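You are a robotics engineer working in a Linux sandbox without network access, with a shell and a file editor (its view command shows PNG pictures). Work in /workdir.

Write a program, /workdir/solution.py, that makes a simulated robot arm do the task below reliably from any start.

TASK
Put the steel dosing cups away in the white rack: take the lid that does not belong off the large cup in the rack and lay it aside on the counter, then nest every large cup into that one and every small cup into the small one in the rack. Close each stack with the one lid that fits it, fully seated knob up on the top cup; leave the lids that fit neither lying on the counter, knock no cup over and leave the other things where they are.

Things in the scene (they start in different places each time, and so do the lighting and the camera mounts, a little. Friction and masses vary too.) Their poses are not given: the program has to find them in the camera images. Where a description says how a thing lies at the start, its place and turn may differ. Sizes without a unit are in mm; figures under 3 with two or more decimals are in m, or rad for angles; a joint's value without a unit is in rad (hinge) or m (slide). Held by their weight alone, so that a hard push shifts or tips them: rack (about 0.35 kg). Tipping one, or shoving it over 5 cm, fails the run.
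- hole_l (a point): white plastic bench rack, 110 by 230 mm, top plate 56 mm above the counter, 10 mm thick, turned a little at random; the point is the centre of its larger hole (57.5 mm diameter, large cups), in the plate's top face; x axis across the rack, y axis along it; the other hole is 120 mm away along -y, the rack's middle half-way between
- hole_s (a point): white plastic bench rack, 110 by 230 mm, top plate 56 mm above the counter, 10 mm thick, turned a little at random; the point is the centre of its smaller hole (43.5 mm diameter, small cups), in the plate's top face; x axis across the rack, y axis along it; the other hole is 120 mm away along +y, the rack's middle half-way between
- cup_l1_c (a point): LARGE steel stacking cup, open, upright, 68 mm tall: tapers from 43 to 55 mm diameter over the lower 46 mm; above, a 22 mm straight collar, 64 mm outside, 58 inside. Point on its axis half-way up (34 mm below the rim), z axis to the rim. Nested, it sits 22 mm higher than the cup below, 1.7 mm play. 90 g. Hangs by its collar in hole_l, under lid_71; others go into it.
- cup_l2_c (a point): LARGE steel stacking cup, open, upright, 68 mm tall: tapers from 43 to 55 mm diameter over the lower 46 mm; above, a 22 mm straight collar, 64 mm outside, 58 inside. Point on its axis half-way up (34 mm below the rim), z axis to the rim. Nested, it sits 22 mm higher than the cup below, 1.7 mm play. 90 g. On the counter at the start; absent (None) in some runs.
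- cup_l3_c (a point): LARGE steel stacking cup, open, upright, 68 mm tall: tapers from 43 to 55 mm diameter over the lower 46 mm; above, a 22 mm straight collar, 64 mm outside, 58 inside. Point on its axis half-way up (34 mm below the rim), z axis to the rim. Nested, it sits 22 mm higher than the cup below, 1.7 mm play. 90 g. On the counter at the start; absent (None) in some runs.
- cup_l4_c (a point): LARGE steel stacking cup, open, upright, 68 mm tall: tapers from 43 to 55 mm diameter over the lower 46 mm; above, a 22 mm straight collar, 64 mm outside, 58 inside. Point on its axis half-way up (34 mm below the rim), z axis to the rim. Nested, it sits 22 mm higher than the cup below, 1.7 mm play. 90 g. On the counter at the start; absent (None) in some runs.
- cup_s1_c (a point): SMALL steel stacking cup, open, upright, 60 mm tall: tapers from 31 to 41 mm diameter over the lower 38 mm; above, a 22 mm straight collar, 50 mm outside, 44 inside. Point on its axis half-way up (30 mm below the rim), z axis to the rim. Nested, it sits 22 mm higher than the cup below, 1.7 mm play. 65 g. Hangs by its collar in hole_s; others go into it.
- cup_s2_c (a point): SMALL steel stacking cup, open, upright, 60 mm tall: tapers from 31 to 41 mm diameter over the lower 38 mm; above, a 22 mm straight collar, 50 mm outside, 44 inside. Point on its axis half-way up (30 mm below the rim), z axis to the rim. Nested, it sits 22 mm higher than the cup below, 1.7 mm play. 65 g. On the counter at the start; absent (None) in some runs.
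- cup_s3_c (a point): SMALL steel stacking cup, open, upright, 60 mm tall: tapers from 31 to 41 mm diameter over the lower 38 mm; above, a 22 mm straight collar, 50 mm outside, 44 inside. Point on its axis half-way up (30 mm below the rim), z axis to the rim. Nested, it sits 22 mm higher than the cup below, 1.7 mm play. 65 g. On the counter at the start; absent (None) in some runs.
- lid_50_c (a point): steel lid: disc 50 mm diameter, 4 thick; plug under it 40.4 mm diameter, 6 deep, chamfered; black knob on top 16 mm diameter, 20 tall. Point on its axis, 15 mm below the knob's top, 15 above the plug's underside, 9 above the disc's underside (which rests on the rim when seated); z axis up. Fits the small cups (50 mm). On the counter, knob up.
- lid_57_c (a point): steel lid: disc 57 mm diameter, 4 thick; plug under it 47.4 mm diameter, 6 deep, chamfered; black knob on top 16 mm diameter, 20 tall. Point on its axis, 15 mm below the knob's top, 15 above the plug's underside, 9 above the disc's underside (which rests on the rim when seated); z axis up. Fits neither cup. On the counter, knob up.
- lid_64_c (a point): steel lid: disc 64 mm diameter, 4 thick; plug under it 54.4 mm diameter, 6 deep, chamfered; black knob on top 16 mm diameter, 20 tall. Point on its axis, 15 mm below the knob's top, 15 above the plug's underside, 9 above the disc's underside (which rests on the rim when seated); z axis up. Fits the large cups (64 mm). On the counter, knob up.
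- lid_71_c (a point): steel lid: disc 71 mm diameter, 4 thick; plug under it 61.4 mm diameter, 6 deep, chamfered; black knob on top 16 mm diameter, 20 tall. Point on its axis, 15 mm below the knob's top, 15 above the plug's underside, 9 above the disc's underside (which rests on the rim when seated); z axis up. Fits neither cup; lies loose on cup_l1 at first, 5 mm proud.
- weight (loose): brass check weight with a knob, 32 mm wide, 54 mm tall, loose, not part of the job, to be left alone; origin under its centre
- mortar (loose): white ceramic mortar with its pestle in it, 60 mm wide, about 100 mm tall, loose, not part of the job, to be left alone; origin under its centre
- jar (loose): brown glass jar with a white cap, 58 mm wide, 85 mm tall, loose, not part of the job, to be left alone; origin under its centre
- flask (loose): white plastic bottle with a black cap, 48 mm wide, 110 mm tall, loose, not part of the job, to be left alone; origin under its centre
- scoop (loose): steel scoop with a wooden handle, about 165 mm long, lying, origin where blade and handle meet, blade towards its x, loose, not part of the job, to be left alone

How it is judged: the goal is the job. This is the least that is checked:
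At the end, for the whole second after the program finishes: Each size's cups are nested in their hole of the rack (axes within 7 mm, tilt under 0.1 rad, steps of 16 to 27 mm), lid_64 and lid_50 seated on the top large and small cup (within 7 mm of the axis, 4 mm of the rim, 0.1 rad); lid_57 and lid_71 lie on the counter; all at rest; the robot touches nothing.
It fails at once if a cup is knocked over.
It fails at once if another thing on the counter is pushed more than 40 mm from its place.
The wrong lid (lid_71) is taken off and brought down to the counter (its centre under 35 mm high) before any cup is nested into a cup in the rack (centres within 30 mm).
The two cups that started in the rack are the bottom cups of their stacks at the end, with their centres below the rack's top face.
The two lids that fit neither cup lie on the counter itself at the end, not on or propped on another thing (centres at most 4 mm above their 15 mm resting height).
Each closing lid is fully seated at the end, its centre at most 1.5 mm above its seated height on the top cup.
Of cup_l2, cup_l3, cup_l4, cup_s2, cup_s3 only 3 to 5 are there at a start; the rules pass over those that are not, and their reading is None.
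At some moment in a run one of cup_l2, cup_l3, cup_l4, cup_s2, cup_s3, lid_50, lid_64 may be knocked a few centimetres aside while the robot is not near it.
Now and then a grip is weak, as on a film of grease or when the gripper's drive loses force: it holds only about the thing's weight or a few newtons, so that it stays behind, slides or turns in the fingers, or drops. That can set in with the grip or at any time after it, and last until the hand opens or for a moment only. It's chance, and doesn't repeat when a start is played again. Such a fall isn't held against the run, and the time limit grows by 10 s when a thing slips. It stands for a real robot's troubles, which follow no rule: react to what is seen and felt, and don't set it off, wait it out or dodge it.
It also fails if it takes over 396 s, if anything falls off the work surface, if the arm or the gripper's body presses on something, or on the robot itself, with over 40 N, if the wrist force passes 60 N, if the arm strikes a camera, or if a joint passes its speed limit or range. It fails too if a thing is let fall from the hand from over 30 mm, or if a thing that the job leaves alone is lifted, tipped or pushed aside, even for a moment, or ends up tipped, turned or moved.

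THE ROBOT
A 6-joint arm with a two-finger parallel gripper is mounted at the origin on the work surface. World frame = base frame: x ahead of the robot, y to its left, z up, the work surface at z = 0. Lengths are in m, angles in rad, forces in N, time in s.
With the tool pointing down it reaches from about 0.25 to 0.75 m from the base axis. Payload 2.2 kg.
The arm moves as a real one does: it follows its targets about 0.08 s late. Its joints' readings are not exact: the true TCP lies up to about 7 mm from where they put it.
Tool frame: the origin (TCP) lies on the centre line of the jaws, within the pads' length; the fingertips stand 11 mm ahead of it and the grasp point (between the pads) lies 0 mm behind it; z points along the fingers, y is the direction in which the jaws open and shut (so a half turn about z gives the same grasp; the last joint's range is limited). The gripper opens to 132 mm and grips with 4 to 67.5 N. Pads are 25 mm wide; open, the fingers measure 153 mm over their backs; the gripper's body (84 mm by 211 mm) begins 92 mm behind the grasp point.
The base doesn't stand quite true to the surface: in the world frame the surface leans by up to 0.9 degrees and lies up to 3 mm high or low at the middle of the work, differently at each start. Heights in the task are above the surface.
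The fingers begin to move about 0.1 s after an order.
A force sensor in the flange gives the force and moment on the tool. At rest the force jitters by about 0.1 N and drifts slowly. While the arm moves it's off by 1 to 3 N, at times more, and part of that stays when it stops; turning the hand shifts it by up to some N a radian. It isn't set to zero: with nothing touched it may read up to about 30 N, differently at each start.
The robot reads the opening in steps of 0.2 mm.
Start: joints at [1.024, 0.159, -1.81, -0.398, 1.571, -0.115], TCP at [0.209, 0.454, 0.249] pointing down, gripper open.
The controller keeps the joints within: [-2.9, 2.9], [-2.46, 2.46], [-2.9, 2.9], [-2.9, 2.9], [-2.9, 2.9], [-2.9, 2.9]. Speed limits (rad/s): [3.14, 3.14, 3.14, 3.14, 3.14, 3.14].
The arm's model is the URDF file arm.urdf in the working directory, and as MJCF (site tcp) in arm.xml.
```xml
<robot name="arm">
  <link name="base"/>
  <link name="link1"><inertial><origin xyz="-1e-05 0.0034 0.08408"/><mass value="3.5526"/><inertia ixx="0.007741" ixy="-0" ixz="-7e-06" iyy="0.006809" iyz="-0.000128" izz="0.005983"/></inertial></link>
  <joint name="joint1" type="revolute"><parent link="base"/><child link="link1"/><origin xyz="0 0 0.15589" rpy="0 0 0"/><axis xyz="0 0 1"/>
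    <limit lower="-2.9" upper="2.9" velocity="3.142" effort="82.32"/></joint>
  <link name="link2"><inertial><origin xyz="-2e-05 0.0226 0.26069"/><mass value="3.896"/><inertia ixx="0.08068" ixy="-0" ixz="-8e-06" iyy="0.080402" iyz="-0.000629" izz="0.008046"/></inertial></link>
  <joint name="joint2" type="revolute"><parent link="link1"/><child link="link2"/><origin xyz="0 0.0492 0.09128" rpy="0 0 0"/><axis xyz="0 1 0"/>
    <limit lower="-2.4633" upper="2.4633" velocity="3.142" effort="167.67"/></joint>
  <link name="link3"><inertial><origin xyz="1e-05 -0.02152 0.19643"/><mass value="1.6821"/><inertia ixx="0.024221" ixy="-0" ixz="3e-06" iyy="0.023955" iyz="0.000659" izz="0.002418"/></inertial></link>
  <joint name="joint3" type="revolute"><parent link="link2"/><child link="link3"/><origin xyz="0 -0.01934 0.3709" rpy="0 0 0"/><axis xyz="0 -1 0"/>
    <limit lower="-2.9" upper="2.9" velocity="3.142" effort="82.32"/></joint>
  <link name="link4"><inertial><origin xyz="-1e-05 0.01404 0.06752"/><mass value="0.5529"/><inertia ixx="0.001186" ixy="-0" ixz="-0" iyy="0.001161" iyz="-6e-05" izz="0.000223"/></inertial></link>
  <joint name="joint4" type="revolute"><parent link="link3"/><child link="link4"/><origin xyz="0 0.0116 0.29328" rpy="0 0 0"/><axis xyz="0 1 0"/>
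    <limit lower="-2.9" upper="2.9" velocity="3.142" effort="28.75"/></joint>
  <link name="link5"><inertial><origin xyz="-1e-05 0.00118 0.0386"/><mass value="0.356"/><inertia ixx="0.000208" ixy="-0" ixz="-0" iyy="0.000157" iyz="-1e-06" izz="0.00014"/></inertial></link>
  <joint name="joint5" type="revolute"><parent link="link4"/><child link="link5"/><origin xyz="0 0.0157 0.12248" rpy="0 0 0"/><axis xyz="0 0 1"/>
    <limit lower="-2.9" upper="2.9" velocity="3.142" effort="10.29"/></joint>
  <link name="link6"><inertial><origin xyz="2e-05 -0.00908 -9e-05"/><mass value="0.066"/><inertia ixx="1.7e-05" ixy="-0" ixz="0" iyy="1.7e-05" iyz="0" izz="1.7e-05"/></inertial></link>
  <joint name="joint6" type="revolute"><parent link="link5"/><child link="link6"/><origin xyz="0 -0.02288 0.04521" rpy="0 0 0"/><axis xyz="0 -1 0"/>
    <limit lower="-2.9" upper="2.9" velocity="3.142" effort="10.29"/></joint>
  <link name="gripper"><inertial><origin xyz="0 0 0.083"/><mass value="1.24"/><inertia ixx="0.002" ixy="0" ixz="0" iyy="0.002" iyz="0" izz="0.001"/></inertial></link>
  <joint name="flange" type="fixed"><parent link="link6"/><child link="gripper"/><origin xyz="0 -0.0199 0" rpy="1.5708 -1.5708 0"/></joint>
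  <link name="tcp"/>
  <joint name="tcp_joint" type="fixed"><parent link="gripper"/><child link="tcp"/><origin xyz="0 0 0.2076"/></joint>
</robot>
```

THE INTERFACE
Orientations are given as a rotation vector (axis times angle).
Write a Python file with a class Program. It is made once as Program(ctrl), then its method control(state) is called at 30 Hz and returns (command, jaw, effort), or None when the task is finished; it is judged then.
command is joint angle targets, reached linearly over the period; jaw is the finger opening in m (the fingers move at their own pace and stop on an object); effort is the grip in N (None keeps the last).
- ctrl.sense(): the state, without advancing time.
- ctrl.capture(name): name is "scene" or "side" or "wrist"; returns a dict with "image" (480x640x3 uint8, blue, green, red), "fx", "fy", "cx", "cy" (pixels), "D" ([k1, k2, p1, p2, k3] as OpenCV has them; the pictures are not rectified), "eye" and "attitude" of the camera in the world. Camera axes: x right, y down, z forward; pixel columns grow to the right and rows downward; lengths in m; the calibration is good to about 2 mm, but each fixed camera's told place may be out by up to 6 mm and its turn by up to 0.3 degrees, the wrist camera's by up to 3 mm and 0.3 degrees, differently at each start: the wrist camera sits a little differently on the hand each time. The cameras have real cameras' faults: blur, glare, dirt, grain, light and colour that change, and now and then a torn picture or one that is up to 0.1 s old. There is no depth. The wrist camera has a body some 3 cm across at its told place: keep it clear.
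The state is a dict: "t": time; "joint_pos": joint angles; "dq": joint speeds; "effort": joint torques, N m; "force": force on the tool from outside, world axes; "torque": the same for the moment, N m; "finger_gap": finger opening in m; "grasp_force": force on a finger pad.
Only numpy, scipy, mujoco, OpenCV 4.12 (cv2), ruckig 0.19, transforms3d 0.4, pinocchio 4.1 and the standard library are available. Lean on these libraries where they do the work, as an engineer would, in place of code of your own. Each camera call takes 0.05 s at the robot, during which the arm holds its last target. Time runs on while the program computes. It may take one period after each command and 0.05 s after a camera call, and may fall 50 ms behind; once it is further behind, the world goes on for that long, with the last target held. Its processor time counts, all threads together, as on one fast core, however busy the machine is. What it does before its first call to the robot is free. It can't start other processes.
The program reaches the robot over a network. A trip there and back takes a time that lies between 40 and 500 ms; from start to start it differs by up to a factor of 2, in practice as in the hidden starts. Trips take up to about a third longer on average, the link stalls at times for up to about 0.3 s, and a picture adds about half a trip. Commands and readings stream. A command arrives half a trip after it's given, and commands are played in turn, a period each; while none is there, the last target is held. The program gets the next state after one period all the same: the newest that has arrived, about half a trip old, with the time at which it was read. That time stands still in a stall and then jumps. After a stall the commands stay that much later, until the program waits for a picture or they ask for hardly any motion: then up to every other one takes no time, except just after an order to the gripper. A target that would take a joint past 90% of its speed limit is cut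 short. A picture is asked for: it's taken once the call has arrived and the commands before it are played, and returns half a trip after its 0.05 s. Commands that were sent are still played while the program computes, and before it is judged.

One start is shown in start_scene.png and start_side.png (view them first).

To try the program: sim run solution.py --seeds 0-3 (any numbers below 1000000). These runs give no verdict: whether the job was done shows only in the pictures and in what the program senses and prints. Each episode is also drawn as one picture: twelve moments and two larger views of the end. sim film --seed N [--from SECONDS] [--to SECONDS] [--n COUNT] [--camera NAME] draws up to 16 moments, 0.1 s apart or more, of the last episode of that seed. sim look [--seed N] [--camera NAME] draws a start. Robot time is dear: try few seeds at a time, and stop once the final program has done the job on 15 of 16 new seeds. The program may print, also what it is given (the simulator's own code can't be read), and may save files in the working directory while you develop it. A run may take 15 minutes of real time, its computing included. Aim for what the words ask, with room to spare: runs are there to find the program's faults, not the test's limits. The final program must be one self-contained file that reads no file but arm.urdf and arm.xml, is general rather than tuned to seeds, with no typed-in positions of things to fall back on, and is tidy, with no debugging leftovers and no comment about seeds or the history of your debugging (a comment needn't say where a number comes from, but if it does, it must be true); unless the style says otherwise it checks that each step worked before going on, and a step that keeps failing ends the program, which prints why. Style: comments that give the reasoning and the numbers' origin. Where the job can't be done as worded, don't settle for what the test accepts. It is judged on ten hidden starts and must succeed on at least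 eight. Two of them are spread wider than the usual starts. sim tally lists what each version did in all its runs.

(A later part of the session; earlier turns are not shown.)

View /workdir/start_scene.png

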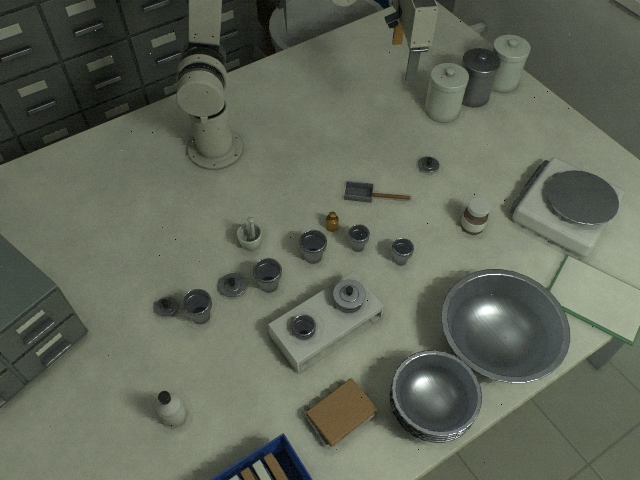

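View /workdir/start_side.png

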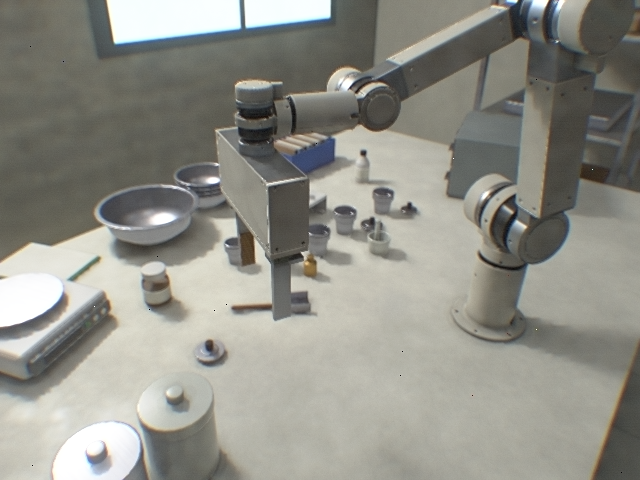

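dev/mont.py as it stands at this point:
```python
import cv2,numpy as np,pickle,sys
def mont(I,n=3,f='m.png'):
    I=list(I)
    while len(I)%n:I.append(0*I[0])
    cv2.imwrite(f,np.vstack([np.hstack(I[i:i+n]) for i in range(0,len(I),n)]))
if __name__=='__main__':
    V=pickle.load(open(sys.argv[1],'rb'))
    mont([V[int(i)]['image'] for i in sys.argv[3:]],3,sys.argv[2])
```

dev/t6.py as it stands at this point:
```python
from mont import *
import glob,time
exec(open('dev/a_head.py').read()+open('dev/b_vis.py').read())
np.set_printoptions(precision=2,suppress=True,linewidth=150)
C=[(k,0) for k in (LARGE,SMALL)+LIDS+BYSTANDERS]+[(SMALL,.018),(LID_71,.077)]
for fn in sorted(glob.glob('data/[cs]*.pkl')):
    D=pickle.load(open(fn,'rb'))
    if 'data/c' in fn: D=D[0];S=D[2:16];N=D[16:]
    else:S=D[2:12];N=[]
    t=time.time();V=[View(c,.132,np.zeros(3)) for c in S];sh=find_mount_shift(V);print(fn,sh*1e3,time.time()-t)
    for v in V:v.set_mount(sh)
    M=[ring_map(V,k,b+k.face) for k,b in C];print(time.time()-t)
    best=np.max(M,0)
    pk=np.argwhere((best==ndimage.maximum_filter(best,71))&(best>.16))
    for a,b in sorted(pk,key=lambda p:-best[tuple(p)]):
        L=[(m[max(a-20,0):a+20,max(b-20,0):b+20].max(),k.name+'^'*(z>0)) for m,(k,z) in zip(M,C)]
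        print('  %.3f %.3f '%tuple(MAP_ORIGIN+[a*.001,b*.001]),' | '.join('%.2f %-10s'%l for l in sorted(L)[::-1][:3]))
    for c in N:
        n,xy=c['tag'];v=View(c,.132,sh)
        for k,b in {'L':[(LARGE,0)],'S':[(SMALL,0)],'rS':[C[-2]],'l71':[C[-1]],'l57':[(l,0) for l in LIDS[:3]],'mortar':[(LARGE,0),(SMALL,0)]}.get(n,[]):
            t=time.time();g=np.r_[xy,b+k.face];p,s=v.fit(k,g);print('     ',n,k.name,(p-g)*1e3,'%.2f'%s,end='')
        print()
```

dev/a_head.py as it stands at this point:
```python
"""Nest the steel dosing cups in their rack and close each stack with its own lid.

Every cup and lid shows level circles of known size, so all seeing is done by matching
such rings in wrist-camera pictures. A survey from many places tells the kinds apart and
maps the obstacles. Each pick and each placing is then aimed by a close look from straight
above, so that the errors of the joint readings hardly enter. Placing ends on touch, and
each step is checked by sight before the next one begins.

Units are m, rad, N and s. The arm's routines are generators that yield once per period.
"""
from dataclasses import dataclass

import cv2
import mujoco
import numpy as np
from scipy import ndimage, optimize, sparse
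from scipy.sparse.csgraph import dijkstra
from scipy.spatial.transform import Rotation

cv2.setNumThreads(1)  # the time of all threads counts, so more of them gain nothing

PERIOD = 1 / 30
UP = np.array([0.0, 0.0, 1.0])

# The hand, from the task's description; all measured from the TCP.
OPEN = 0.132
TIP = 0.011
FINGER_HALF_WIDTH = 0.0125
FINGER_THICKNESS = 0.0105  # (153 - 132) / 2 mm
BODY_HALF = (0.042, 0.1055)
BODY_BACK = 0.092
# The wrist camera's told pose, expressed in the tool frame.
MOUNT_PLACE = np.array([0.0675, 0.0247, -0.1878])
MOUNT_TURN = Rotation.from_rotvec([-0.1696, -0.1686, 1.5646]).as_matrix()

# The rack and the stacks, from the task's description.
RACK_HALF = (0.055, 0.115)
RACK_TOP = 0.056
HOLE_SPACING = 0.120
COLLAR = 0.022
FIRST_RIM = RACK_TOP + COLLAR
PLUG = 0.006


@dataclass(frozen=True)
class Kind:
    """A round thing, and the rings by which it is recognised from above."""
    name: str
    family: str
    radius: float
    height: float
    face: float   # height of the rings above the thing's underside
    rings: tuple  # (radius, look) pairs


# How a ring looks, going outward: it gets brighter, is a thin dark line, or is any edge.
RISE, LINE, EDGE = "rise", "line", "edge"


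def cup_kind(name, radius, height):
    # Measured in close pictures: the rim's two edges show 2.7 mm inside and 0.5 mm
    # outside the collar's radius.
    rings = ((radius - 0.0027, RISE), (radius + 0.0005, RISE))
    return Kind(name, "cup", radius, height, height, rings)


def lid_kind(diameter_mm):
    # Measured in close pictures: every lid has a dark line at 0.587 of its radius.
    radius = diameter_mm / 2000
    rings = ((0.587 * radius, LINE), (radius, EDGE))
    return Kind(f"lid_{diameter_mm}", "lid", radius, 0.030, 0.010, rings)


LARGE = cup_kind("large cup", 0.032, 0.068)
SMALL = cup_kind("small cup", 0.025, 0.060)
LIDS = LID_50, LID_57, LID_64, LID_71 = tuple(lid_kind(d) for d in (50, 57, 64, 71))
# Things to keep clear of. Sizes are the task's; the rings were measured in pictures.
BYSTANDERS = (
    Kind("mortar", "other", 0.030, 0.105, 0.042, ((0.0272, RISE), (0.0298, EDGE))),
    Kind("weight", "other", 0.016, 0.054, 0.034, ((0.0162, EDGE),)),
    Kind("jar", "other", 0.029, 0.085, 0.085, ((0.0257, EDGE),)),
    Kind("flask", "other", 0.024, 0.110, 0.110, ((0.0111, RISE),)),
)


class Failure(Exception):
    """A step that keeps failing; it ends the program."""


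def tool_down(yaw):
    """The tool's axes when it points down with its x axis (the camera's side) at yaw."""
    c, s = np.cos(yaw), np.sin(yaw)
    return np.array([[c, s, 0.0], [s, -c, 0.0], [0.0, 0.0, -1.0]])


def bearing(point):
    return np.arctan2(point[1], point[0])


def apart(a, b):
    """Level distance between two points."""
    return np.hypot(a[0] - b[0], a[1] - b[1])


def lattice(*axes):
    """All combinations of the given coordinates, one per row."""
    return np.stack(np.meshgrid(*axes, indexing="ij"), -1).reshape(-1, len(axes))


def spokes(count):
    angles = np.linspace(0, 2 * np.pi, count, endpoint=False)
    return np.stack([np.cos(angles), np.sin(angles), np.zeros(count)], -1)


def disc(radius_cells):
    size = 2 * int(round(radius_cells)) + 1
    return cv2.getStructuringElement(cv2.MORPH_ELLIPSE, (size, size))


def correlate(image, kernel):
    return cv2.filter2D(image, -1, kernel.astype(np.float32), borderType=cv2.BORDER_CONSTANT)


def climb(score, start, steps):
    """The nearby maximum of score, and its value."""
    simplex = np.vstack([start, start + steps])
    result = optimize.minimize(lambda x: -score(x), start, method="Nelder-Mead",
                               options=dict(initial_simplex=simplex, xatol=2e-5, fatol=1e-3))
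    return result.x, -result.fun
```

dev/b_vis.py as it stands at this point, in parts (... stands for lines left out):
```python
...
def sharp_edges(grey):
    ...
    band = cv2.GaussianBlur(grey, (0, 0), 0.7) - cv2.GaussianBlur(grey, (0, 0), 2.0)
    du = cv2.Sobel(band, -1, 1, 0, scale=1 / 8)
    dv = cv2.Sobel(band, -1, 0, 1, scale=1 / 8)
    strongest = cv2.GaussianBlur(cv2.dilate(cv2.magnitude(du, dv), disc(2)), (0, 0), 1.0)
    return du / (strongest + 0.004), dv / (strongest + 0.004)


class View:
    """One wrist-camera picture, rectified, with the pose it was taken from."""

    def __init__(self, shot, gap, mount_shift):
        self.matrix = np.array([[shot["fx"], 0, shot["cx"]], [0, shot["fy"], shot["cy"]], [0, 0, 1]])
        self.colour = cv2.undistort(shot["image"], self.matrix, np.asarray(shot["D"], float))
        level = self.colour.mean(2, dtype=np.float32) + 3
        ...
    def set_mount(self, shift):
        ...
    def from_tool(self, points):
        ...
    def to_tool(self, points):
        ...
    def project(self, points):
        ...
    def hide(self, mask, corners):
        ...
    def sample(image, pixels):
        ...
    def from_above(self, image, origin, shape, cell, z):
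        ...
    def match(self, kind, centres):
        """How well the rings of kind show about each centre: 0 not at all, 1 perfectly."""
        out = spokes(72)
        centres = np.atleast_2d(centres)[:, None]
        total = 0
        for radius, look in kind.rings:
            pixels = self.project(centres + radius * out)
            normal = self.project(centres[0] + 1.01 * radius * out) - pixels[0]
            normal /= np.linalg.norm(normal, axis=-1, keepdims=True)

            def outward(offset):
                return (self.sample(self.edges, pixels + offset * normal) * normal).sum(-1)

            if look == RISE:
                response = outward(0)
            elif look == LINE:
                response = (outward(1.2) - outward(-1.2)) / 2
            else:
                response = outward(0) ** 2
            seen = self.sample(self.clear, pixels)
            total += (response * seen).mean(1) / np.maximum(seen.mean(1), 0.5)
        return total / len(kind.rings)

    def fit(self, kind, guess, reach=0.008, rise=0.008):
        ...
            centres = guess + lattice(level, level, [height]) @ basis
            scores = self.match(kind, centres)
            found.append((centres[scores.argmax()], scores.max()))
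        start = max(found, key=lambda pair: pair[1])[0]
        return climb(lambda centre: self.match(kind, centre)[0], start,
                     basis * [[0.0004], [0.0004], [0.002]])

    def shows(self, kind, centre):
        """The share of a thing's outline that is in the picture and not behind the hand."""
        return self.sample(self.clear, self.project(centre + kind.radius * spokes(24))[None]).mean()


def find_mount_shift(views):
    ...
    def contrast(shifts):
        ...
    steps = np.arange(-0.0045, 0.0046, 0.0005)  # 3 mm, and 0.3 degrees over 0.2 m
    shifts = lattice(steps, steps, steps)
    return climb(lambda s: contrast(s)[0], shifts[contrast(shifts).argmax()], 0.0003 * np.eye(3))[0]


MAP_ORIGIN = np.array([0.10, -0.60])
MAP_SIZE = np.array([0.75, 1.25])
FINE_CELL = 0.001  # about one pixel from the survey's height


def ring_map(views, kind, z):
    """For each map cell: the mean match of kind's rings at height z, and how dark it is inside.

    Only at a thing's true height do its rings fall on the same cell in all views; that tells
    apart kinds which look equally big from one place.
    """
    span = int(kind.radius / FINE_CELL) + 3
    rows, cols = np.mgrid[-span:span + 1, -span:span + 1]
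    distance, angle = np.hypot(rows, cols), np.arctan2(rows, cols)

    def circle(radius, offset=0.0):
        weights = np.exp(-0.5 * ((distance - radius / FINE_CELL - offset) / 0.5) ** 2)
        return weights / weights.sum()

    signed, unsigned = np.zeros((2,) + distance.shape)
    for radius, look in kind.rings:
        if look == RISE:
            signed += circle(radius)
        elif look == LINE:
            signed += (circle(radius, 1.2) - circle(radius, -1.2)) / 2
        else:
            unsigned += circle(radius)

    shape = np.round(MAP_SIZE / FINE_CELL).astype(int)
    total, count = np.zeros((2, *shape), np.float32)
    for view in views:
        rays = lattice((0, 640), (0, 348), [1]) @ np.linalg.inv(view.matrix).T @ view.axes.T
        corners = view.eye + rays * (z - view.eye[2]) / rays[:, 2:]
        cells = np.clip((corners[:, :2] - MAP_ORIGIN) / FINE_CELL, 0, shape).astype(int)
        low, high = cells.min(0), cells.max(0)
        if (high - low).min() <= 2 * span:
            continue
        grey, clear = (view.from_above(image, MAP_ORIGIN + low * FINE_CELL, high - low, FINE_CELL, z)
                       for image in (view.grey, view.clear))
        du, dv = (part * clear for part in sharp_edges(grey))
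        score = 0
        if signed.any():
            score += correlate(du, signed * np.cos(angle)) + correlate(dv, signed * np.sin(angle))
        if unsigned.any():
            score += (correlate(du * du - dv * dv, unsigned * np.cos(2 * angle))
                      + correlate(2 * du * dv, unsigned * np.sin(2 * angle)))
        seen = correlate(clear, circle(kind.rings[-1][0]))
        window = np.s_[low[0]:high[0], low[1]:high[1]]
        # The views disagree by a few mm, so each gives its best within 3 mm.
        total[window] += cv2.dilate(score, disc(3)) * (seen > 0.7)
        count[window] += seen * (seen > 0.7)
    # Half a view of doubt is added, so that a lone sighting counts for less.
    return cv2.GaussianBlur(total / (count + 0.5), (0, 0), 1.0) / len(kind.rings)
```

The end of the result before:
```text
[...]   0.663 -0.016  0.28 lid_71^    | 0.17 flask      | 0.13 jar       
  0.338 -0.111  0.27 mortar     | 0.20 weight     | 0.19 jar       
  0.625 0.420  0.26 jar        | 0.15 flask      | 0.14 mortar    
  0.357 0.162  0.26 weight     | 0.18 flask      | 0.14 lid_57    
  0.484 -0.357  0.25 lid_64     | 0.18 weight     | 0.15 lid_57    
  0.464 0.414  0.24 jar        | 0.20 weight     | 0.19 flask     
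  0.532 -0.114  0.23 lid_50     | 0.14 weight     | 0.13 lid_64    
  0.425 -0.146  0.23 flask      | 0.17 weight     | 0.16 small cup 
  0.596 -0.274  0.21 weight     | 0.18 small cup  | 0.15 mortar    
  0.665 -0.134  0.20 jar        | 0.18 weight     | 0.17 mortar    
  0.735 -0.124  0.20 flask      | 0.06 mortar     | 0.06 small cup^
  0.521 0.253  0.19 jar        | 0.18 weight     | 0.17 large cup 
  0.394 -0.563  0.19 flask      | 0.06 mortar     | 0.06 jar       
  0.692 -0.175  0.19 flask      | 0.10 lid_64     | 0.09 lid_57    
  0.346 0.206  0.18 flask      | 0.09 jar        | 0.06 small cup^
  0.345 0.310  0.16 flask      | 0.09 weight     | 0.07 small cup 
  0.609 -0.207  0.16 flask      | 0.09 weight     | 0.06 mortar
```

```bash
cd /workdir; python3 - <<'E'
a=open('dev/a_head.py').read()
i=a.index('@dataclass(frozen');j=a.index('class Failure')
a=a[:i]+'''@dataclass(frozen=True)
class Kind:
    """A round thing, and the rings by which it is recognised from above."""
    name: str
    family: str
    radius: float
    height: float
    face: float       # height of the rings above the thing's underside
    rings: tuple      # (radius, look) pairs, as seen from close by
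    far_rings: tuple  # the same from the survey's height
    far_cell: float   # the resolution at which those show best
    core: tuple       # radius and height of the middle part whose shade is tested
    shade: tuple      # limits of that part's grey level, relative to the surroundings


# How a ring looks, going outward: it gets brighter, is a thin dark line, or is any edge.
RISE, LINE, EDGE = "rise", "line", "edge"


# Below, the sizes are the task's; rings and shades were measured in wrist-camera pictures.
def cup_kind(name, radius, height, inner, outer):
    """From afar the two edges of the rim merge into one step up from the dark inside."""
    return Kind(name, "cup", radius, height, height, ((inner, RISE), (outer, RISE)),
                (((inner + outer) / 2, RISE),), 0.002, (radius - 0.005, height), (0.0, 0.72))


def lid_kind(diameter_mm):
    """Every lid has a dark line at 0.587 of its radius, and its black knob in the middle."""
    radius = diameter_mm / 2000
    rings = ((0.587 * radius, LINE), (radius, EDGE))
    return Kind(f"lid_{diameter_mm}", "lid", radius, 0.030, 0.010, rings,
                rings, 0.001, (0.005, 0.024), (0.0, 0.72))


def bystander_kind(name, radius, height, face, rings, shade):
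    return Kind(name, "other", radius, height, face, rings,
                rings, 0.001, (0.8 * rings[0][0], face), shade)


LARGE = cup_kind("large cup", 0.032, 0.068, 0.0291, 0.0323)
SMALL = cup_kind("small cup", 0.025, 0.060, 0.0223, 0.0255)
LIDS = LID_50, LID_57, LID_64, LID_71 = tuple(lid_kind(d) for d in (50, 57, 64, 71))
BYSTANDERS = (
    bystander_kind("mortar", 0.030, 0.105, 0.042, ((0.0272, RISE), (0.0298, EDGE)), (0.5, 1.2)),
    bystander_kind("weight", 0.016, 0.054, 0.034, ((0.0162, EDGE),), (0.3, 1.3)),
    bystander_kind("jar", 0.029, 0.085, 0.085, ((0.0257, EDGE),), (0.85, 9.0)),
    bystander_kind("flask", 0.024, 0.110, 0.110, ((0.0111, RISE),), (0.0, 0.72)),
)


'''+a[j:]
open('dev/a_head.py','w').write(a)
b=open('dev/b_vis.py').read()
b=b.replace('FINE_CELL = 0.001  # about one pixel from the survey\'s height\n','MAP_CELL = 0.002\n').replace('FINE_CELL','cell')
b=b.replace("    span = int(kind.radius / cell) + 3","    cell = kind.far_cell\n    span = int(kind.radius / cell) + 3")
b=b.replace("""    for radius, look in kind.rings:
        if look == RISE:
            signed""","""    for radius, look in kind.far_rings:
        if look == RISE:
            signed""").replace("circle(kind.rings[-1][0])","circle(kind.far_rings[-1][0])").replace("disc(3))","disc(0.0028 / cell))").replace("within 3 mm","within 2 to 3 mm")
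b=b.replace("    return cv2.GaussianBlur(total / (count + 0.5), (0, 0), 1.0) / len(kind.rings)","""    mean = cv2.GaussianBlur(total / (count + 0.5), (0, 0), 0.001 / cell) / len(kind.far_rings)
    step = round(MAP_CELL / cell)
    return mean[::step, ::step]""").replace(", and how dark it is inside.",".")
b=b.replace('''    def shows(''','''    def shade(self, kind, centre):
        """Grey level of a thing's middle, relative to the brighter parts around it."""
        radius, height = kind.core
        middle = centre + (height - kind.face) * UP
        core = middle + radius * np.array([0.3, 0.7, 1.0])[:, None, None] * spokes(16)
        around = self.project(centre + (kind.radius + 0.012) * spokes(32))[None]
        return (self.sample(self.grey, self.project(core)).mean()
                / (np.percentile(self.sample(self.grey, around), 70) + 0.01))

    def shows(''')
open('dev/b_vis.py','w').write(b)
E
cat > dev/t6.py <<'E'
from mont import *
import glob,time
exec(open('dev/a_head.py').read()+open('dev/b_vis.py').read())
np.set_printoptions(precision=2,suppress=True,linewidth=150)
C=[(k,0) for k in (LARGE,SMALL)+LIDS+BYSTANDERS]+[(SMALL,.018),(LID_71,.077)]
def one(fn):
    D=pickle.load(open(fn,'rb'));out=fn+'\n'
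    if 'data/c' in fn: D=D[0];S=D[2:16]
    else:S=D[2:12]
    V=[View(c,.132,np.zeros(3)) for c in S];sh=find_mount_shift(V)
    for v in V:v.set_mount(sh)
    L=[]
    for k,z in C:
        m=ring_map(V,k,z+k.face)
        for a,b in np.argwhere((m==ndimage.maximum_filter(m,15))&(m>.13)):
            p=np.r_[MAP_ORIGIN+[a*.002,b*.002],z+k.face];s=[v.shade(k,p) for v in V if v.shows(k,p)>.7]
            if s and k.shade[0]<np.median(s)<k.shade[1]:L.append((m[a,b],k.name+'^'*(z>0),np.median(s),len(s),p))
    L.sort(key=lambda l:-l[0])
    while L:
        G=[l for l in L if apart(l[4],L[0][4])<.04];L=[l for l in L if apart(l[4],G[0][4])>=.04]
        if G[0][1]=='flask' and G[0][0]<.25:continue
        out+='  %.3f %.3f '%tuple(G[0][4][:2])+' | '.join('%.2f %-10s a%.2f n%d'%l[:4] for l in G[:3])+'\n'
    return out
import multiprocessing as mp
print(*mp.Pool(4).map(one,sorted(glob.glob('data/[cs]*.pkl'))))
E
python3 dev/t6.py
```

```text
data/c217.pkl
  0.674 -0.380 0.44 flask      a0.36 n2 | 0.15 small cup  a0.62 n2 | 0.14 small cup^ a0.59 n2
  0.576 -0.346 0.34 large cup  a0.34 n2 | 0.19 small cup  a0.25 n3 | 0.18 small cup^ a0.23 n4
  0.610 0.014 0.34 lid_71^    a0.26 n4 | 0.20 small cup  a0.68 n4 | 0.19 small cup^ a0.64 n4
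  0.468 0.378 0.32 small cup  a0.24 n3 | 0.23 small cup^ a0.31 n3 | 0.17 flask      a0.64 n3
  0.548 0.356 0.32 lid_64     a0.24 n4 | 0.18 weight     a0.49 n4 | 0.15 lid_71     a0.29 n4
  0.666 -0.220 0.30 lid_57     a0.19 n4 | 0.17 lid_50     a0.17 n4 | 0.15 lid_64     a0.22 n4
  0.362 -0.098 0.29 mortar     a0.60 n4 | 0.19 weight     a0.66 n5 | 0.16 small cup  a0.67 n4
  0.422 -0.174 0.29 large cup  a0.27 n3 | 0.21 small cup  a0.25 n4 | 0.20 small cup  a0.23 n5
  0.582 -0.112 0.28 small cup  a0.42 n3 | 0.23 small cup  a0.29 n5 | 0.21 small cup^ a0.26 n3
  0.416 0.138 0.27 weight     a0.68 n5
  0.464 -0.282 0.27 lid_50     a0.17 n5 | 0.14 lid_57     a0.22 n5 | 0.14 flask      a0.67 n2
  0.648 0.438 0.27 jar        a1.07 n2 | 0.18 mortar     a0.87 n2 | 0.16 flask      a0.59 n1
  0.752 0.352 0.19 small cup^ a0.46 n1 | 0.18 small cup  a0.47 n1 | 0.14 large cup  a0.51 n1
  0.828 0.086 0.18 small cup  a0.26 n1 | 0.17 small cup^ a0.43 n1
  0.774 -0.318 0.16 large cup  a0.71 n1
  0.794 -0.250 0.16 small cup^ a0.50 n1 | 0.16 jar        a0.85 n1 | 0.15 flask      a0.46 n1
  0.798 0.304 0.16 small cup  a0.61 n1 | 0.15 small cup^ a0.66 n1 | 0.13 small cup^ a0.66 n2
  0.762 -0.274 0.15 small cup^ a0.63 n2
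  0.778 0.182 0.15 small cup^ a0.67 n2
  0.336 -0.502 0.15 small cup^ a0.62 n1 | 0.13 flask      a0.69 n1
  0.812 0.156 0.15 small cup^ a0.58 n2
 data/c72.pkl
  0.632 -0.416 0.40 flask      a0.21 n2 | 0.17 weight     a0.53 n2 | 0.16 weight     a0.46 n2
  0.658 0.434 0.36 jar        a1.07 n2 | 0.17 mortar     a0.85 n2 | 0.16 flask      a0.28 n1
  0.520 0.356 0.33 large cup  a0.21 n4 | 0.14 small cup  a0.20 n4
  0.552 0.032 0.33 lid_71^    a0.18 n4 | 0.17 small cup^ a0.51 n4 | 0.16 large cup  a0.47 n4
  0.592 -0.234 0.32 small cup  a0.23 n5 | 0.14 weight     a0.31 n6 | 0.14 flask      a0.50 n4
  0.554 0.160 0.32 lid_64     a0.18 n5 | 0.16 weight     a0.38 n5 | 0.15 lid_71     a0.21 n5
  0.420 0.260 0.32 large cup  a0.23 n4 | 0.13 small cup  a0.21 n4 | 0.13 flask      a0.60 n4
  0.476 -0.276 0.28 lid_57     a0.19 n5 | 0.16 lid_50     a0.20 n5 | 0.15 lid_64     a0.20 n5
  0.398 0.134 0.27 weight     a0.57 n5
  0.530 -0.084 0.25 small cup^ a0.20 n4 | 0.24 small cup  a0.35 n4 | 0.22 small cup  a0.23 n6
  0.328 -0.130 0.24 small cup  a0.61 n3 | 0.17 weight     a0.50 n4 | 0.17 small cup^ a0.64 n3
  0.386 -0.186 0.22 lid_50     a0.20 n5 | 0.15 lid_57     a0.22 n5
  0.782 -0.302 0.17 small cup  a0.42 n1 | 0.16 small cup^ a0.42 n1 | 0.14 flask      a0.68 n2
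  0.692 0.474 0.17 small cup^ a0.30 n1 | 0.14 small cup  a0.29 n1
  0.270 0.526 0.17 large cup  a0.26 n1 | 0.14 small cup^ a0.27 n1 | 0.13 small cup  a0.27 n1
  0.632 0.502 0.17 small cup^ a0.69 n1 | 0.16 small cup  a0.66 n1 | 0.15 flask      a0.52 n1
  0.374 -0.582 0.15 small cup^ a0.59 n1 | 0.15 large cup  a0.54 n1 | 0.15 flask      a0.44 n1
  0.264 0.568 0.14 large cup  a0.67 n1
  0.160 -0.544 0.14 small cup  a0.59 n2 | 0.13 small cup^ a0.60 n2
  0.818 -0.270 0.13 small cup  a0.64 n1
  0.534 -0.172 0.13 small cup^ a0.59 n4
 data/c871.pkl
  0.674 -0.424 0.43 flask      a0.27 n2 | 0.14 weight     a0.64 n2 | 0.13 weight     a0.52 n2
  0.432 -0.170 0.33 large cup  a0.54 n3 | 0.18 small cup  a0.58 n4 | 0.17 small cup^ a0.54 n3
  0.362 0.418 0.32 small cup  a0.48 n3 | 0.24 small cup^ a0.48 n3 | 0.22 flask      a0.40 n2
  0.508 -0.234 0.31 small cup  a0.49 n5 | 0.19 weight     a0.55 n5 | 0.16 mortar     a0.52 n5
  0.562 -0.370 0.31 lid_64     a0.43 n4 | 0.15 lid_71     a0.46 n4 | 0.14 lid_57     a0.42 n4
  0.346 -0.130 0.30 mortar     a0.67 n4 | 0.23 small cup  a0.70 n4 | 0.17 weight     a0.76 n4
  0.608 -0.038 0.30 lid_71^    a0.26 n4 | 0.15 flask      a0.40 n4
  0.466 0.214 0.29 lid_57     a0.31 n6 | 0.17 lid_50     a0.30 n6 | 0.15 lid_64     a0.31 n6
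  0.628 0.378 0.29 jar        a1.04 n2 | 0.17 mortar     a0.96 n2
  0.414 0.118 0.27 weight     a0.60 n5
  0.632 -0.156 0.24 large cup  a0.57 n4 | 0.22 small cup^ a0.54 n4 | 0.22 small cup  a0.54 n5
  0.434 -0.010 0.22 lid_50     a0.17 n6 | 0.15 weight     a0.60 n4
  0.814 -0.248 0.17 small cup^ a0.54 n1 | 0.14 flask      a0.57 n1 | 0.13 mortar     a0.54 n1
  0.774 -0.322 0.16 small cup^ a0.66 n1
  0.334 0.580 0.14 small cup^ a0.72 n2
  0.414 0.422 0.13 small cup  a0.71 n3
 data/s0.pkl
  0.502 -0.246 0.33 large cup  a0.30 n4 | 0.18 small cup  a0.32 n4 | 0.17 flask      a0.45 n2
  0.472 0.294 0.33 lid_64     a0.18 n3 | 0.27 large cup  a0.69 n2 | 0.21 flask      a0.34 n1
  0.662 0.048 0.32 lid_71^    a0.18 n2 | 0.24 large cup  a0.52 n2 | 0.23 small cup^ a0.61 n2
  0.570 -0.340 0.31 large cup  a0.33 n2 | 0.20 small cup  a0.28 n2 | 0.17 weight     a0.35 n2
  0.632 -0.088 0.30 small cup  a0.42 n2 | 0.29 small cup^ a0.26 n2 | 0.25 small cup  a0.25 n2
  0.578 0.166 0.28 lid_50     a0.17 n3 | 0.15 lid_57     a0.19 n3 | 0.14 lid_64     a0.21 n3
  0.502 0.096 0.26 small cup  a0.23 n4 | 0.22 flask      a0.57 n2 | 0.15 flask      a0.57 n2
  0.436 -0.390 0.26 lid_57     a0.21 n2 | 0.21 small cup^ a0.67 n2 | 0.15 weight     a0.46 n2
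  0.406 0.188 0.26 large cup  a0.28 n3 | 0.18 small cup  a0.22 n3 | 0.17 small cup^ a0.21 n3
  0.362 -0.112 0.26 mortar     a0.73 n3 | 0.23 small cup  a0.64 n2 | 0.18 weight     a0.66 n3
  0.386 0.110 0.24 weight     a0.66 n3 | 0.18 flask      a0.65 n3
  0.340 -0.156 0.21 small cup  a0.55 n1
  0.274 -0.548 0.20 small cup  a0.62 n1 | 0.17 small cup^ a0.62 n1 | 0.15 flask      a0.69 n1
  0.198 0.524 0.18 small cup^ a0.70 n1
  0.658 0.336 0.18 small cup^ a0.72 n2 | 0.14 small cup  a0.66 n2
  0.702 0.288 0.18 small cup^ a0.36 n1 | 0.14 small cup  a0.39 n1 | 0.13 small cup^ a0.68 n2
  0.474 0.050 0.18 small cup  a0.71 n2 | 0.14 small cup  a0.71 n2
  0.370 -0.580 0.17 small cup  a0.64 n1 | 0.15 small cup^ a0.56 n1 | 0.14 flask      a0.30 n1
  0.542 -0.384 0.16 small cup  a0.65 n2
  0.478 -0.314 0.16 small cup^ a0.64 n1 | 0.15 small cup  a0.62 n3 | 0.13 flask      a0.67 n2
  0.324 -0.584 0.16 small cup^ a0.56 n1
  0.704 0.212 0.15 small cup  a0.34 n1 | 0.15 small cup^ a0.35 n1 | 0.14 flask      a0.45 n1
  0.634 0.372 0.15 small cup  a0.64 n2
  0.442 -0.292 0.14 small cup^ a0.65 n3
  0.594 -0.148 0.13 large cup  a0.71 n2
 data/s1.pkl
  0.416 -0.358 0.39 large cup  a0.24 n3 | 0.15 small cup  a0.27 n4 | 0.15 flask      a0.68 n3
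  0.538 -0.286 0.39 large cup  a0.22 n2 | 0.17 small cup  a0.25 n3 | 0.15 flask      a0.65 n2
  0.312 -0.288 0.38 small cup  a0.24 n3 | 0.17 small cup^ a0.28 n2 | 0.14 flask      a0.59 n2
  0.678 -0.050 0.33 lid_71^    a0.19 n2 | 0.23 small cup^ a0.57 n2 | 0.20 large cup  a0.58 n2
  0.528 0.392 0.32 small cup  a0.20 n2 | 0.16 small cup^ a0.28 n2 | 0.14 flask      a0.18 n1
  0.518 -0.028 0.32 lid_64     a0.19 n4 | 0.17 weight     a0.37 n5 | 0.17 lid_71     a0.19 n4
  0.396 -0.156 0.31 mortar     a0.56 n3 | 0.25 small cup  a0.56 n3 | 0.20 flask      a0.68 n2
  0.544 0.266 0.30 large cup  a0.22 n2 | 0.16 small cup  a0.19 n3 | 0.15 flask      a0.68 n2
  0.646 0.302 0.26 lid_57     a0.20 n2 | 0.21 small cup^ a0.65 n2 | 0.18 small cup^ a0.65 n2
  0.394 0.150 0.25 weight     a0.57 n3 | 0.17 small cup^ a0.70 n3 | 0.15 flask      a0.45 n3
  0.450 0.102 0.25 lid_50     a0.19 n4 | 0.20 small cup  a0.66 n3 | 0.20 flask      a0.72 n2
  0.688 -0.184 0.23 small cup  a0.43 n2 | 0.21 small cup  a0.23 n2 | 0.19 small cup^ a0.24 n2
  0.350 0.556 0.20 small cup^ a0.47 n1 | 0.16 small cup  a0.47 n1 | 0.15 large cup  a0.42 n1
  0.356 -0.514 0.18 small cup^ a0.33 n1 | 0.16 flask      a0.36 n1 | 0.16 small cup  a0.33 n1
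  0.574 0.352 0.16 small cup  a0.66 n2 | 0.16 small cup^ a0.70 n2 | 0.13 flask      a0.72 n2
  0.712 0.288 0.16 small cup^ a0.49 n1 | 0.15 small cup  a0.48 n1
  0.646 0.384 0.16 small cup  a0.41 n1
  0.314 0.272 0.15 small cup^ a0.62 n2 | 0.15 flask      a0.71 n2 | 0.13 small cup^ a0.62 n2
  0.594 0.236 0.15 small cup^ a0.72 n2 | 0.14 small cup^ a0.69 n2 | 0.13 small cup  a0.60 n2
  0.740 -0.212 0.14 small cup  a0.72 n1
  0.164 -0.556 0.14 large cup  a0.60 n1
  0.728 -0.080 0.14 small cup^ a0.64 n2
 data/s2.pkl
  0.548 -0.120 0.37 small cup  a0.31 n1 | 0.26 small cup  a0.53 n2 | 0.19 flask      a0.64 n2
  0.454 0.366 0.34 large cup  a0.37 n1 | 0.23 weight     a0.49 n2 | 0.22 small cup  a0.35 n2
  0.444 0.108 0.33 small cup  a0.37 n3 | 0.21 small cup^ a0.41 n3 | 0.19 weight     a0.37 n3
  0.482 -0.242 0.32 lid_64     a0.23 n6 | 0.18 small cup^ a0.69 n2 | 0.17 lid_71     a0.24 n6
  0.548 -0.008 0.29 lid_71^    a0.32 n2 | 0.19 large cup  a0.69 n2 | 0.16 small cup  a0.68 n4
  0.530 0.140 0.28 lid_57     a0.20 n5 | 0.17 small cup^ a0.70 n3 | 0.16 weight     a0.67 n4
  0.330 -0.144 0.25 small cup^ a0.54 n1 | 0.25 small cup  a0.53 n1 | 0.24 mortar     a0.55 n1
  0.384 -0.248 0.25 lid_50     a0.22 n4 | 0.16 weight     a0.45 n3 | 0.15 lid_57     a0.19 n3
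  0.398 0.156 0.25 weight     a0.68 n3 | 0.15 flask      a0.65 n3 | 0.14 small cup^ a0.67 n3
  0.542 -0.358 0.24 small cup  a0.36 n2 | 0.18 flask      a0.60 n2 | 0.18 weight     a0.34 n2
  0.166 -0.556 0.16 large cup  a0.67 n1 | 0.15 small cup^ a0.71 n1
  0.370 -0.148 0.16 small cup  a0.72 n2
  0.342 -0.584 0.14 small cup^ a0.58 n1
 data/s3.pkl
  0.668 -0.130 0.33 small cup  a0.42 n2 | 0.33 small cup  a0.54 n2 | 0.27 small cup^ a0.44 n2
  0.434 -0.122 0.31 small cup  a0.36 n2 | 0.23 flask      a0.45 n2 | 0.21 small cup^ a0.43 n2
  0.544 -0.138 0.31 small cup^ a0.67 n1 | 0.23 lid_50     a0.24 n5 | 0.14 weight     a0.44 n3
  0.516 0.252 0.30 large cup  a0.40 n3 | 0.18 small cup  a0.36 n3 | 0.18 small cup^ a0.37 n3
  0.594 -0.270 0.30 small cup  a0.44 n3 | 0.21 weight     a0.54 n3 | 0.20 small cup^ a0.61 n3
  0.340 -0.116 0.29 small cup  a0.67 n1 | 0.29 small cup^ a0.67 n1 | 0.27 mortar     a0.66 n2
  0.426 0.106 0.29 lid_57     a0.21 n3 | 0.15 lid_50     a0.27 n4 | 0.15 weight     a0.50 n3
  0.664 -0.016 0.28 lid_71^    a0.23 n2 | 0.18 small cup^ a0.65 n3 | 0.17 flask      a0.59 n2
  0.462 0.418 0.28 large cup  a0.37 n1 | 0.20 weight     a0.51 n2 | 0.19 flask      a0.22 n1
  0.356 0.162 0.26 weight     a0.73 n3 | 0.14 lid_57     a0.61 n3
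  0.484 -0.356 0.25 lid_64     a0.38 n2 | 0.18 weight     a0.65 n2 | 0.16 jar        a0.85 n2
  0.352 0.254 0.17 small cup  a0.64 n2 | 0.17 small cup  a0.64 n2 | 0.15 flask      a0.68 n2
  0.666 -0.056 0.17 small cup  a0.68 n2
  0.518 0.208 0.15 large cup  a0.62 n1
  0.356 -0.514 0.15 small cup^ a0.64 n1 | 0.14 flask      a0.63 n1 | 0.14 small cup  a0.65 n1
  0.626 0.440 0.14 mortar     a1.18 n1
  0.596 0.376 0.14 small cup^ a0.71 n2
  0.204 0.496 0.14 small cup^ a0.65 n1
```

```bash
cd /workdir; python3 - <<'E'
a=open('dev/a_head.py').read()
a=a.replace("    far_cell: float   # the resolution at which those show best\n","").replace("(((inner + outer) / 2, RISE),), 0.002, ","((inner, EDGE), (outer, EDGE)), ").replace("rings, 0.001, ","rings, ").replace("From afar the two edges of the rim merge into one step up from the dark inside.","The rim's two edges; from afar they are too close together for their signs to show.")
open('dev/a_head.py','w').write(a)
b=open('dev/b_vis.py').read()
b=b.replace("cell = kind.far_cell","cell = 0.001  # about one pixel from the survey's height")
b=b.replace("""        du, dv = (part * clear for part in sharp_edges(grey))
        score = 0
        if signed.any():
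""","""        score = 0
        if signed.any():
            du, dv = (part * clear for part in sharp_edges(grey))
""").replace("""        if unsigned.any():
""","""        if unsigned.any():
            du, dv = (part * clear for part in thin_edges(grey))
""").replace('''class View:''','''def thin_edges(grey):
    """Like sharp_edges, but without its side lobes, which would blur rings 3 pixels apart."""
    grey = cv2.GaussianBlur(grey, (0, 0), 0.5)
    du = cv2.Sobel(grey, -1, 1, 0, scale=1 / 8)
    dv = cv2.Sobel(grey, -1, 0, 1, scale=1 / 8)
    strength = cv2.magnitude(du, dv) + 1e-6
    crest = cv2.morphologyEx(strength, cv2.MORPH_TOPHAT, disc(2))
    weight = crest / np.sqrt(crest * crest + 0.008 ** 2) / cv2.dilate(strength, np.ones((3, 3)))
    return du * weight, dv * weight


class View:''').replace("count + 0.5","np.maximum(count, 1.8) + 0.3")
open('dev/b_vis.py','w').write(b)
E
python3 dev/t6.py
```

```text
data/c217.pkl
  0.674 -0.380 0.48 flask      a0.36 n2 | 0.17 weight     a0.77 n2 | 0.16 weight     a0.51 n2
  0.470 0.378 0.44 small cup  a0.22 n3 | 0.32 small cup^ a0.28 n3 | 0.18 flask      a0.64 n3
  0.648 0.438 0.43 jar        a1.07 n2 | 0.20 mortar     a0.87 n2 | 0.17 flask      a0.68 n1
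  0.610 0.014 0.43 lid_71^    a0.26 n4 | 0.21 large cup  a0.64 n4 | 0.18 small cup^ a0.61 n4
  0.598 -0.104 0.42 small cup^ a0.25 n3 | 0.34 small cup  a0.31 n5 | 0.24 large cup  a0.39 n3
  0.420 -0.174 0.41 large cup  a0.25 n3 | 0.27 small cup  a0.21 n4 | 0.22 small cup^ a0.25 n3
  0.548 0.356 0.40 lid_64     a0.24 n4 | 0.24 weight     a0.48 n4 | 0.23 lid_71     a0.20 n4
  0.416 0.138 0.39 weight     a0.68 n5
  0.666 -0.220 0.38 lid_57     a0.19 n4 | 0.24 weight     a0.48 n4 | 0.21 lid_64     a0.22 n4
  0.572 -0.346 0.36 large cup  a0.24 n3 | 0.24 small cup  a0.23 n4 | 0.23 small cup^ a0.32 n3
  0.464 -0.282 0.32 lid_50     a0.17 n5 | 0.19 lid_57     a0.18 n5 | 0.18 weight     a0.45 n5
  0.362 -0.098 0.29 mortar     a0.60 n4 | 0.23 weight     a0.69 n4 | 0.19 small cup  a0.67 n4
  0.368 0.252 0.20 weight     a0.85 n4 | 0.17 weight     a0.83 n4 | 0.15 flask      a0.62 n3
  0.556 -0.146 0.15 weight     a1.15 n4 | 0.14 flask      a0.62 n2 | 0.13 flask      a0.63 n3
  0.348 -0.514 0.14 weight     a0.74 n2
  0.292 -0.588 0.13 weight     a0.81 n2
 data/c72.pkl
  0.658 0.434 0.56 jar        a1.07 n2 | 0.17 weight     a0.65 n2 | 0.17 flask      a0.28 n1
  0.632 -0.416 0.44 flask      a0.21 n2 | 0.24 weight     a0.53 n2 | 0.22 weight     a0.45 n2
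  0.552 0.032 0.42 lid_71^    a0.18 n4 | 0.18 large cup  a0.55 n4 | 0.18 weight     a0.68 n4
  0.554 0.162 0.42 lid_64     a0.19 n5 | 0.22 lid_71     a0.18 n5 | 0.20 weight     a0.40 n4
  0.398 0.134 0.38 weight     a0.57 n5
  0.590 -0.232 0.37 small cup  a0.21 n5 | 0.19 weight     a0.30 n6 | 0.16 small cup^ a0.38 n5
  0.520 0.354 0.37 large cup  a0.19 n4 | 0.16 small cup  a0.19 n4 | 0.15 small cup^ a0.19 n3
  0.476 -0.276 0.35 lid_57     a0.19 n5 | 0.22 weight     a0.45 n5 | 0.20 lid_64     a0.21 n4
  0.420 0.258 0.34 large cup  a0.20 n4 | 0.15 small cup  a0.21 n4 | 0.14 small cup  a0.20 n5
  0.532 -0.084 0.34 small cup^ a0.20 n5 | 0.30 small cup  a0.22 n6 | 0.24 large cup  a0.30 n4
  0.386 -0.186 0.28 lid_50     a0.20 n5 | 0.21 lid_57     a0.22 n5 | 0.19 weight     a0.35 n5
  0.334 -0.126 0.24 weight     a0.50 n4 | 0.20 small cup  a0.55 n3 | 0.19 lid_64     a0.56 n4
  0.334 0.298 0.17 weight     a0.96 n4 | 0.14 flask      a0.54 n3 | 0.13 lid_57     a0.68 n4
  0.768 -0.096 0.16 weight     a0.70 n2
  0.578 0.130 0.15 jar        a0.91 n4
  0.240 -0.536 0.14 weight     a0.76 n2
  0.640 0.508 0.14 weight     a0.95 n2
  0.602 0.068 0.13 weight     a1.04 n5
  0.304 0.346 0.13 weight     a0.93 n3 | 0.13 weight     a0.91 n3
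 data/c871.pkl
  0.674 -0.424 0.47 flask      a0.27 n2 | 0.21 weight     a0.54 n2 | 0.19 weight     a0.64 n2
  0.626 0.380 0.45 jar        a1.03 n2 | 0.18 mortar     a0.96 n2 | 0.17 weight     a0.98 n2
  0.364 0.418 0.43 small cup  a0.47 n3 | 0.31 small cup^ a0.52 n3 | 0.24 flask      a0.43 n2
  0.430 -0.170 0.40 large cup  a0.52 n3 | 0.26 small cup  a0.55 n3 | 0.24 small cup^ a0.51 n3
  0.506 -0.232 0.40 small cup  a0.47 n5 | 0.26 weight     a0.55 n5 | 0.21 small cup^ a0.57 n5
  0.414 0.118 0.40 weight     a0.60 n5
  0.608 -0.038 0.37 lid_71^    a0.26 n4 | 0.18 large cup  a0.71 n5 | 0.16 small cup^ a0.71 n5
  0.632 -0.156 0.36 small cup^ a0.53 n4 | 0.31 small cup  a0.51 n5 | 0.20 large cup  a0.58 n4
  0.562 -0.370 0.35 lid_64     a0.43 n4 | 0.20 weight     a0.73 n3 | 0.19 lid_71     a0.46 n4
  0.466 0.214 0.34 lid_57     a0.31 n6 | 0.21 weight     a0.62 n5 | 0.21 lid_64     a0.31 n6
  0.346 -0.130 0.29 mortar     a0.67 n4 | 0.21 small cup  a0.70 n4 | 0.21 weight     a0.68 n4
  0.434 -0.010 0.26 lid_50     a0.17 n6 | 0.24 weight     a0.60 n4 | 0.19 lid_57     a0.17 n6
  0.768 -0.094 0.19 weight     a0.67 n2
  0.772 -0.184 0.19 weight     a0.76 n2 | 0.14 flask      a0.51 n1
  0.290 -0.586 0.18 weight     a0.62 n2
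  0.826 -0.090 0.17 weight     a0.75 n2
  0.302 0.258 0.17 weight     a0.96 n4 | 0.13 weight     a0.87 n4
 data/s0.pkl
  0.642 -0.070 0.43 small cup^ a0.20 n2 | 0.35 small cup  a0.25 n2 | 0.22 large cup  a0.35 n2
  0.662 0.048 0.42 lid_71^    a0.18 n2 | 0.21 small cup  a0.62 n2 | 0.20 small cup^ a0.54 n2
  0.472 0.294 0.40 lid_64     a0.18 n3 | 0.25 weight     a0.49 n4 | 0.21 lid_71     a0.17 n3
  0.568 -0.342 0.40 large cup  a0.30 n2 | 0.29 small cup  a0.29 n2 | 0.24 weight     a0.35 n2
  0.502 -0.246 0.40 large cup  a0.30 n4 | 0.25 small cup  a0.22 n3 | 0.24 small cup^ a0.25 n2
  0.504 0.098 0.39 small cup  a0.20 n4 | 0.24 flask      a0.57 n2 | 0.18 small cup^ a0.37 n3
  0.408 0.190 0.39 large cup  a0.23 n3 | 0.25 small cup  a0.22 n3 | 0.24 weight     a0.32 n3
  0.578 0.166 0.34 lid_50     a0.17 n3 | 0.22 lid_57     a0.17 n3 | 0.20 weight     a0.40 n3
  0.438 -0.390 0.32 lid_57     a0.23 n2 | 0.25 weight     a0.46 n2 | 0.17 lid_64     a0.22 n2
  0.386 0.108 0.32 weight     a0.64 n3 | 0.20 flask      a0.65 n3
  0.362 -0.112 0.28 mortar     a0.73 n3 | 0.24 weight     a0.63 n3 | 0.20 small cup  a0.70 n3
  0.322 0.242 0.18 weight     a0.82 n2 | 0.16 flask      a0.70 n2 | 0.14 flask      a0.65 n2
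  0.594 -0.112 0.18 weight     a1.27 n3
  0.712 0.086 0.17 weight     a1.05 n2
  0.630 0.100 0.15 weight     a1.03 n2
  0.356 0.268 0.13 weight     a0.87 n2
 data/s1.pkl
  0.538 -0.286 0.42 large cup  a0.22 n2 | 0.21 small cup^ a0.20 n2 | 0.21 small cup  a0.25 n3
  0.416 -0.356 0.42 large cup  a0.22 n3 | 0.20 small cup^ a0.20 n2 | 0.19 small cup  a0.31 n3
  0.678 -0.050 0.41 lid_71^    a0.19 n2 | 0.22 small cup^ a0.51 n2 | 0.21 small cup  a0.68 n2
  0.528 0.390 0.40 small cup  a0.19 n2 | 0.24 small cup^ a0.28 n2 | 0.16 lid_50     a0.21 n2
  0.542 0.266 0.39 large cup  a0.19 n2 | 0.17 small cup  a0.20 n2 | 0.17 small cup^ a0.22 n2
  0.518 -0.028 0.38 lid_64     a0.19 n4 | 0.23 lid_71     a0.19 n4 | 0.21 weight     a0.37 n5
  0.312 -0.286 0.36 small cup  a0.23 n3 | 0.24 small cup^ a0.28 n2 | 0.17 weight     a0.30 n3
  0.394 0.150 0.36 weight     a0.57 n3 | 0.16 flask      a0.45 n3 | 0.16 flask      a0.63 n3
  0.646 0.302 0.34 lid_57     a0.20 n2 | 0.27 weight     a0.32 n2 | 0.23 lid_64     a0.20 n2
  0.670 -0.170 0.34 small cup^ a0.22 n2 | 0.34 small cup  a0.21 n2 | 0.22 large cup  a0.33 n2
  0.396 -0.156 0.32 mortar     a0.56 n3 | 0.22 weight     a0.55 n4 | 0.21 flask      a0.68 n2
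  0.450 0.102 0.30 lid_50     a0.19 n4 | 0.23 weight     a0.38 n4 | 0.21 flask      a0.72 n2
  0.308 0.264 0.18 weight     a0.70 n2 | 0.16 flask      a0.71 n2
  0.502 0.010 0.15 jar        a0.92 n3
  0.710 -0.220 0.15 weight     a1.18 n2
  0.626 -0.218 0.14 weight     a0.84 n3
 data/s2.pkl
  0.398 0.156 0.41 weight     a0.68 n3 | 0.16 flask      a0.65 n3
  0.482 -0.242 0.39 lid_64     a0.23 n6 | 0.22 lid_71     a0.21 n6 | 0.20 weight     a0.52 n6
  0.544 -0.358 0.39 small cup  a0.34 n2 | 0.27 small cup^ a0.42 n2 | 0.26 weight     a0.35 n2
  0.442 0.108 0.38 small cup  a0.34 n3 | 0.25 weight     a0.36 n3 | 0.22 small cup^ a0.43 n3
  0.548 -0.006 0.35 lid_71^    a0.29 n2 | 0.22 large cup  a0.71 n3 | 0.18 small cup^ a0.67 n3
  0.530 0.140 0.34 lid_57     a0.20 n5 | 0.24 weight     a0.67 n4 | 0.21 lid_64     a0.25 n5
  0.456 0.366 0.33 weight     a0.51 n2 | 0.25 small cup^ a0.38 n2 | 0.24 small cup  a0.38 n2
  0.384 -0.248 0.30 lid_50     a0.22 n4 | 0.24 weight     a0.47 n4 | 0.22 lid_57     a0.19 n3
  0.560 -0.134 0.23 small cup^ a0.41 n2 | 0.23 small cup  a0.30 n1 | 0.21 weight     a0.44 n4
  0.592 -0.176 0.16 weight     a0.93 n3
  0.512 -0.210 0.15 jar        a0.89 n3
  0.444 -0.258 0.13 jar        a0.91 n3
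 data/s3.pkl
  0.592 -0.272 0.39 small cup  a0.50 n3 | 0.25 weight     a0.50 n3 | 0.21 small cup^ a0.54 n2
  0.514 0.252 0.39 large cup  a0.38 n3 | 0.31 small cup  a0.35 n3 | 0.25 weight     a0.32 n3
  0.662 -0.016 0.38 lid_71^    a0.23 n2 | 0.19 flask      a0.59 n2 | 0.17 large cup  a0.66 n3
  0.668 -0.132 0.37 small cup  a0.40 n2 | 0.36 small cup^ a0.42 n2 | 0.25 weight     a0.44 n2
  0.426 0.106 0.36 lid_57     a0.21 n3 | 0.22 weight     a0.50 n3 | 0.20 lid_64     a0.22 n3
  0.356 0.162 0.35 weight     a0.73 n3 | 0.15 lid_57     a0.61 n3
  0.434 -0.124 0.34 small cup  a0.33 n2 | 0.24 flask      a0.45 n2 | 0.24 weight     a0.38 n4
  0.532 -0.114 0.29 lid_50     a0.24 n5 | 0.22 weight     a0.50 n3 | 0.17 lid_57     a0.23 n3
  0.484 -0.356 0.28 lid_64     a0.38 n2 | 0.21 weight     a0.63 n2 | 0.19 jar        a0.85 n2
  0.460 0.416 0.28 small cup  a0.36 n2 | 0.27 weight     a0.51 n2 | 0.24 small cup^ a0.38 n2
  0.338 -0.112 0.27 mortar     a0.66 n2 | 0.26 weight     a0.64 n3 | 0.21 flask      a0.69 n1
  0.404 0.148 0.18 jar        a0.94 n3
  0.342 0.266 0.17 weight     a0.73 n2 | 0.17 weight     a0.81 n3 | 0.17 flask      a0.68 n2
  0.636 0.408 0.16 weight     a0.87 n2 | 0.15 weight     a0.99 n2
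  0.712 -0.168 0.16 weight     a1.03 n2
  0.626 -0.140 0.14 weight     a1.01 n2
```

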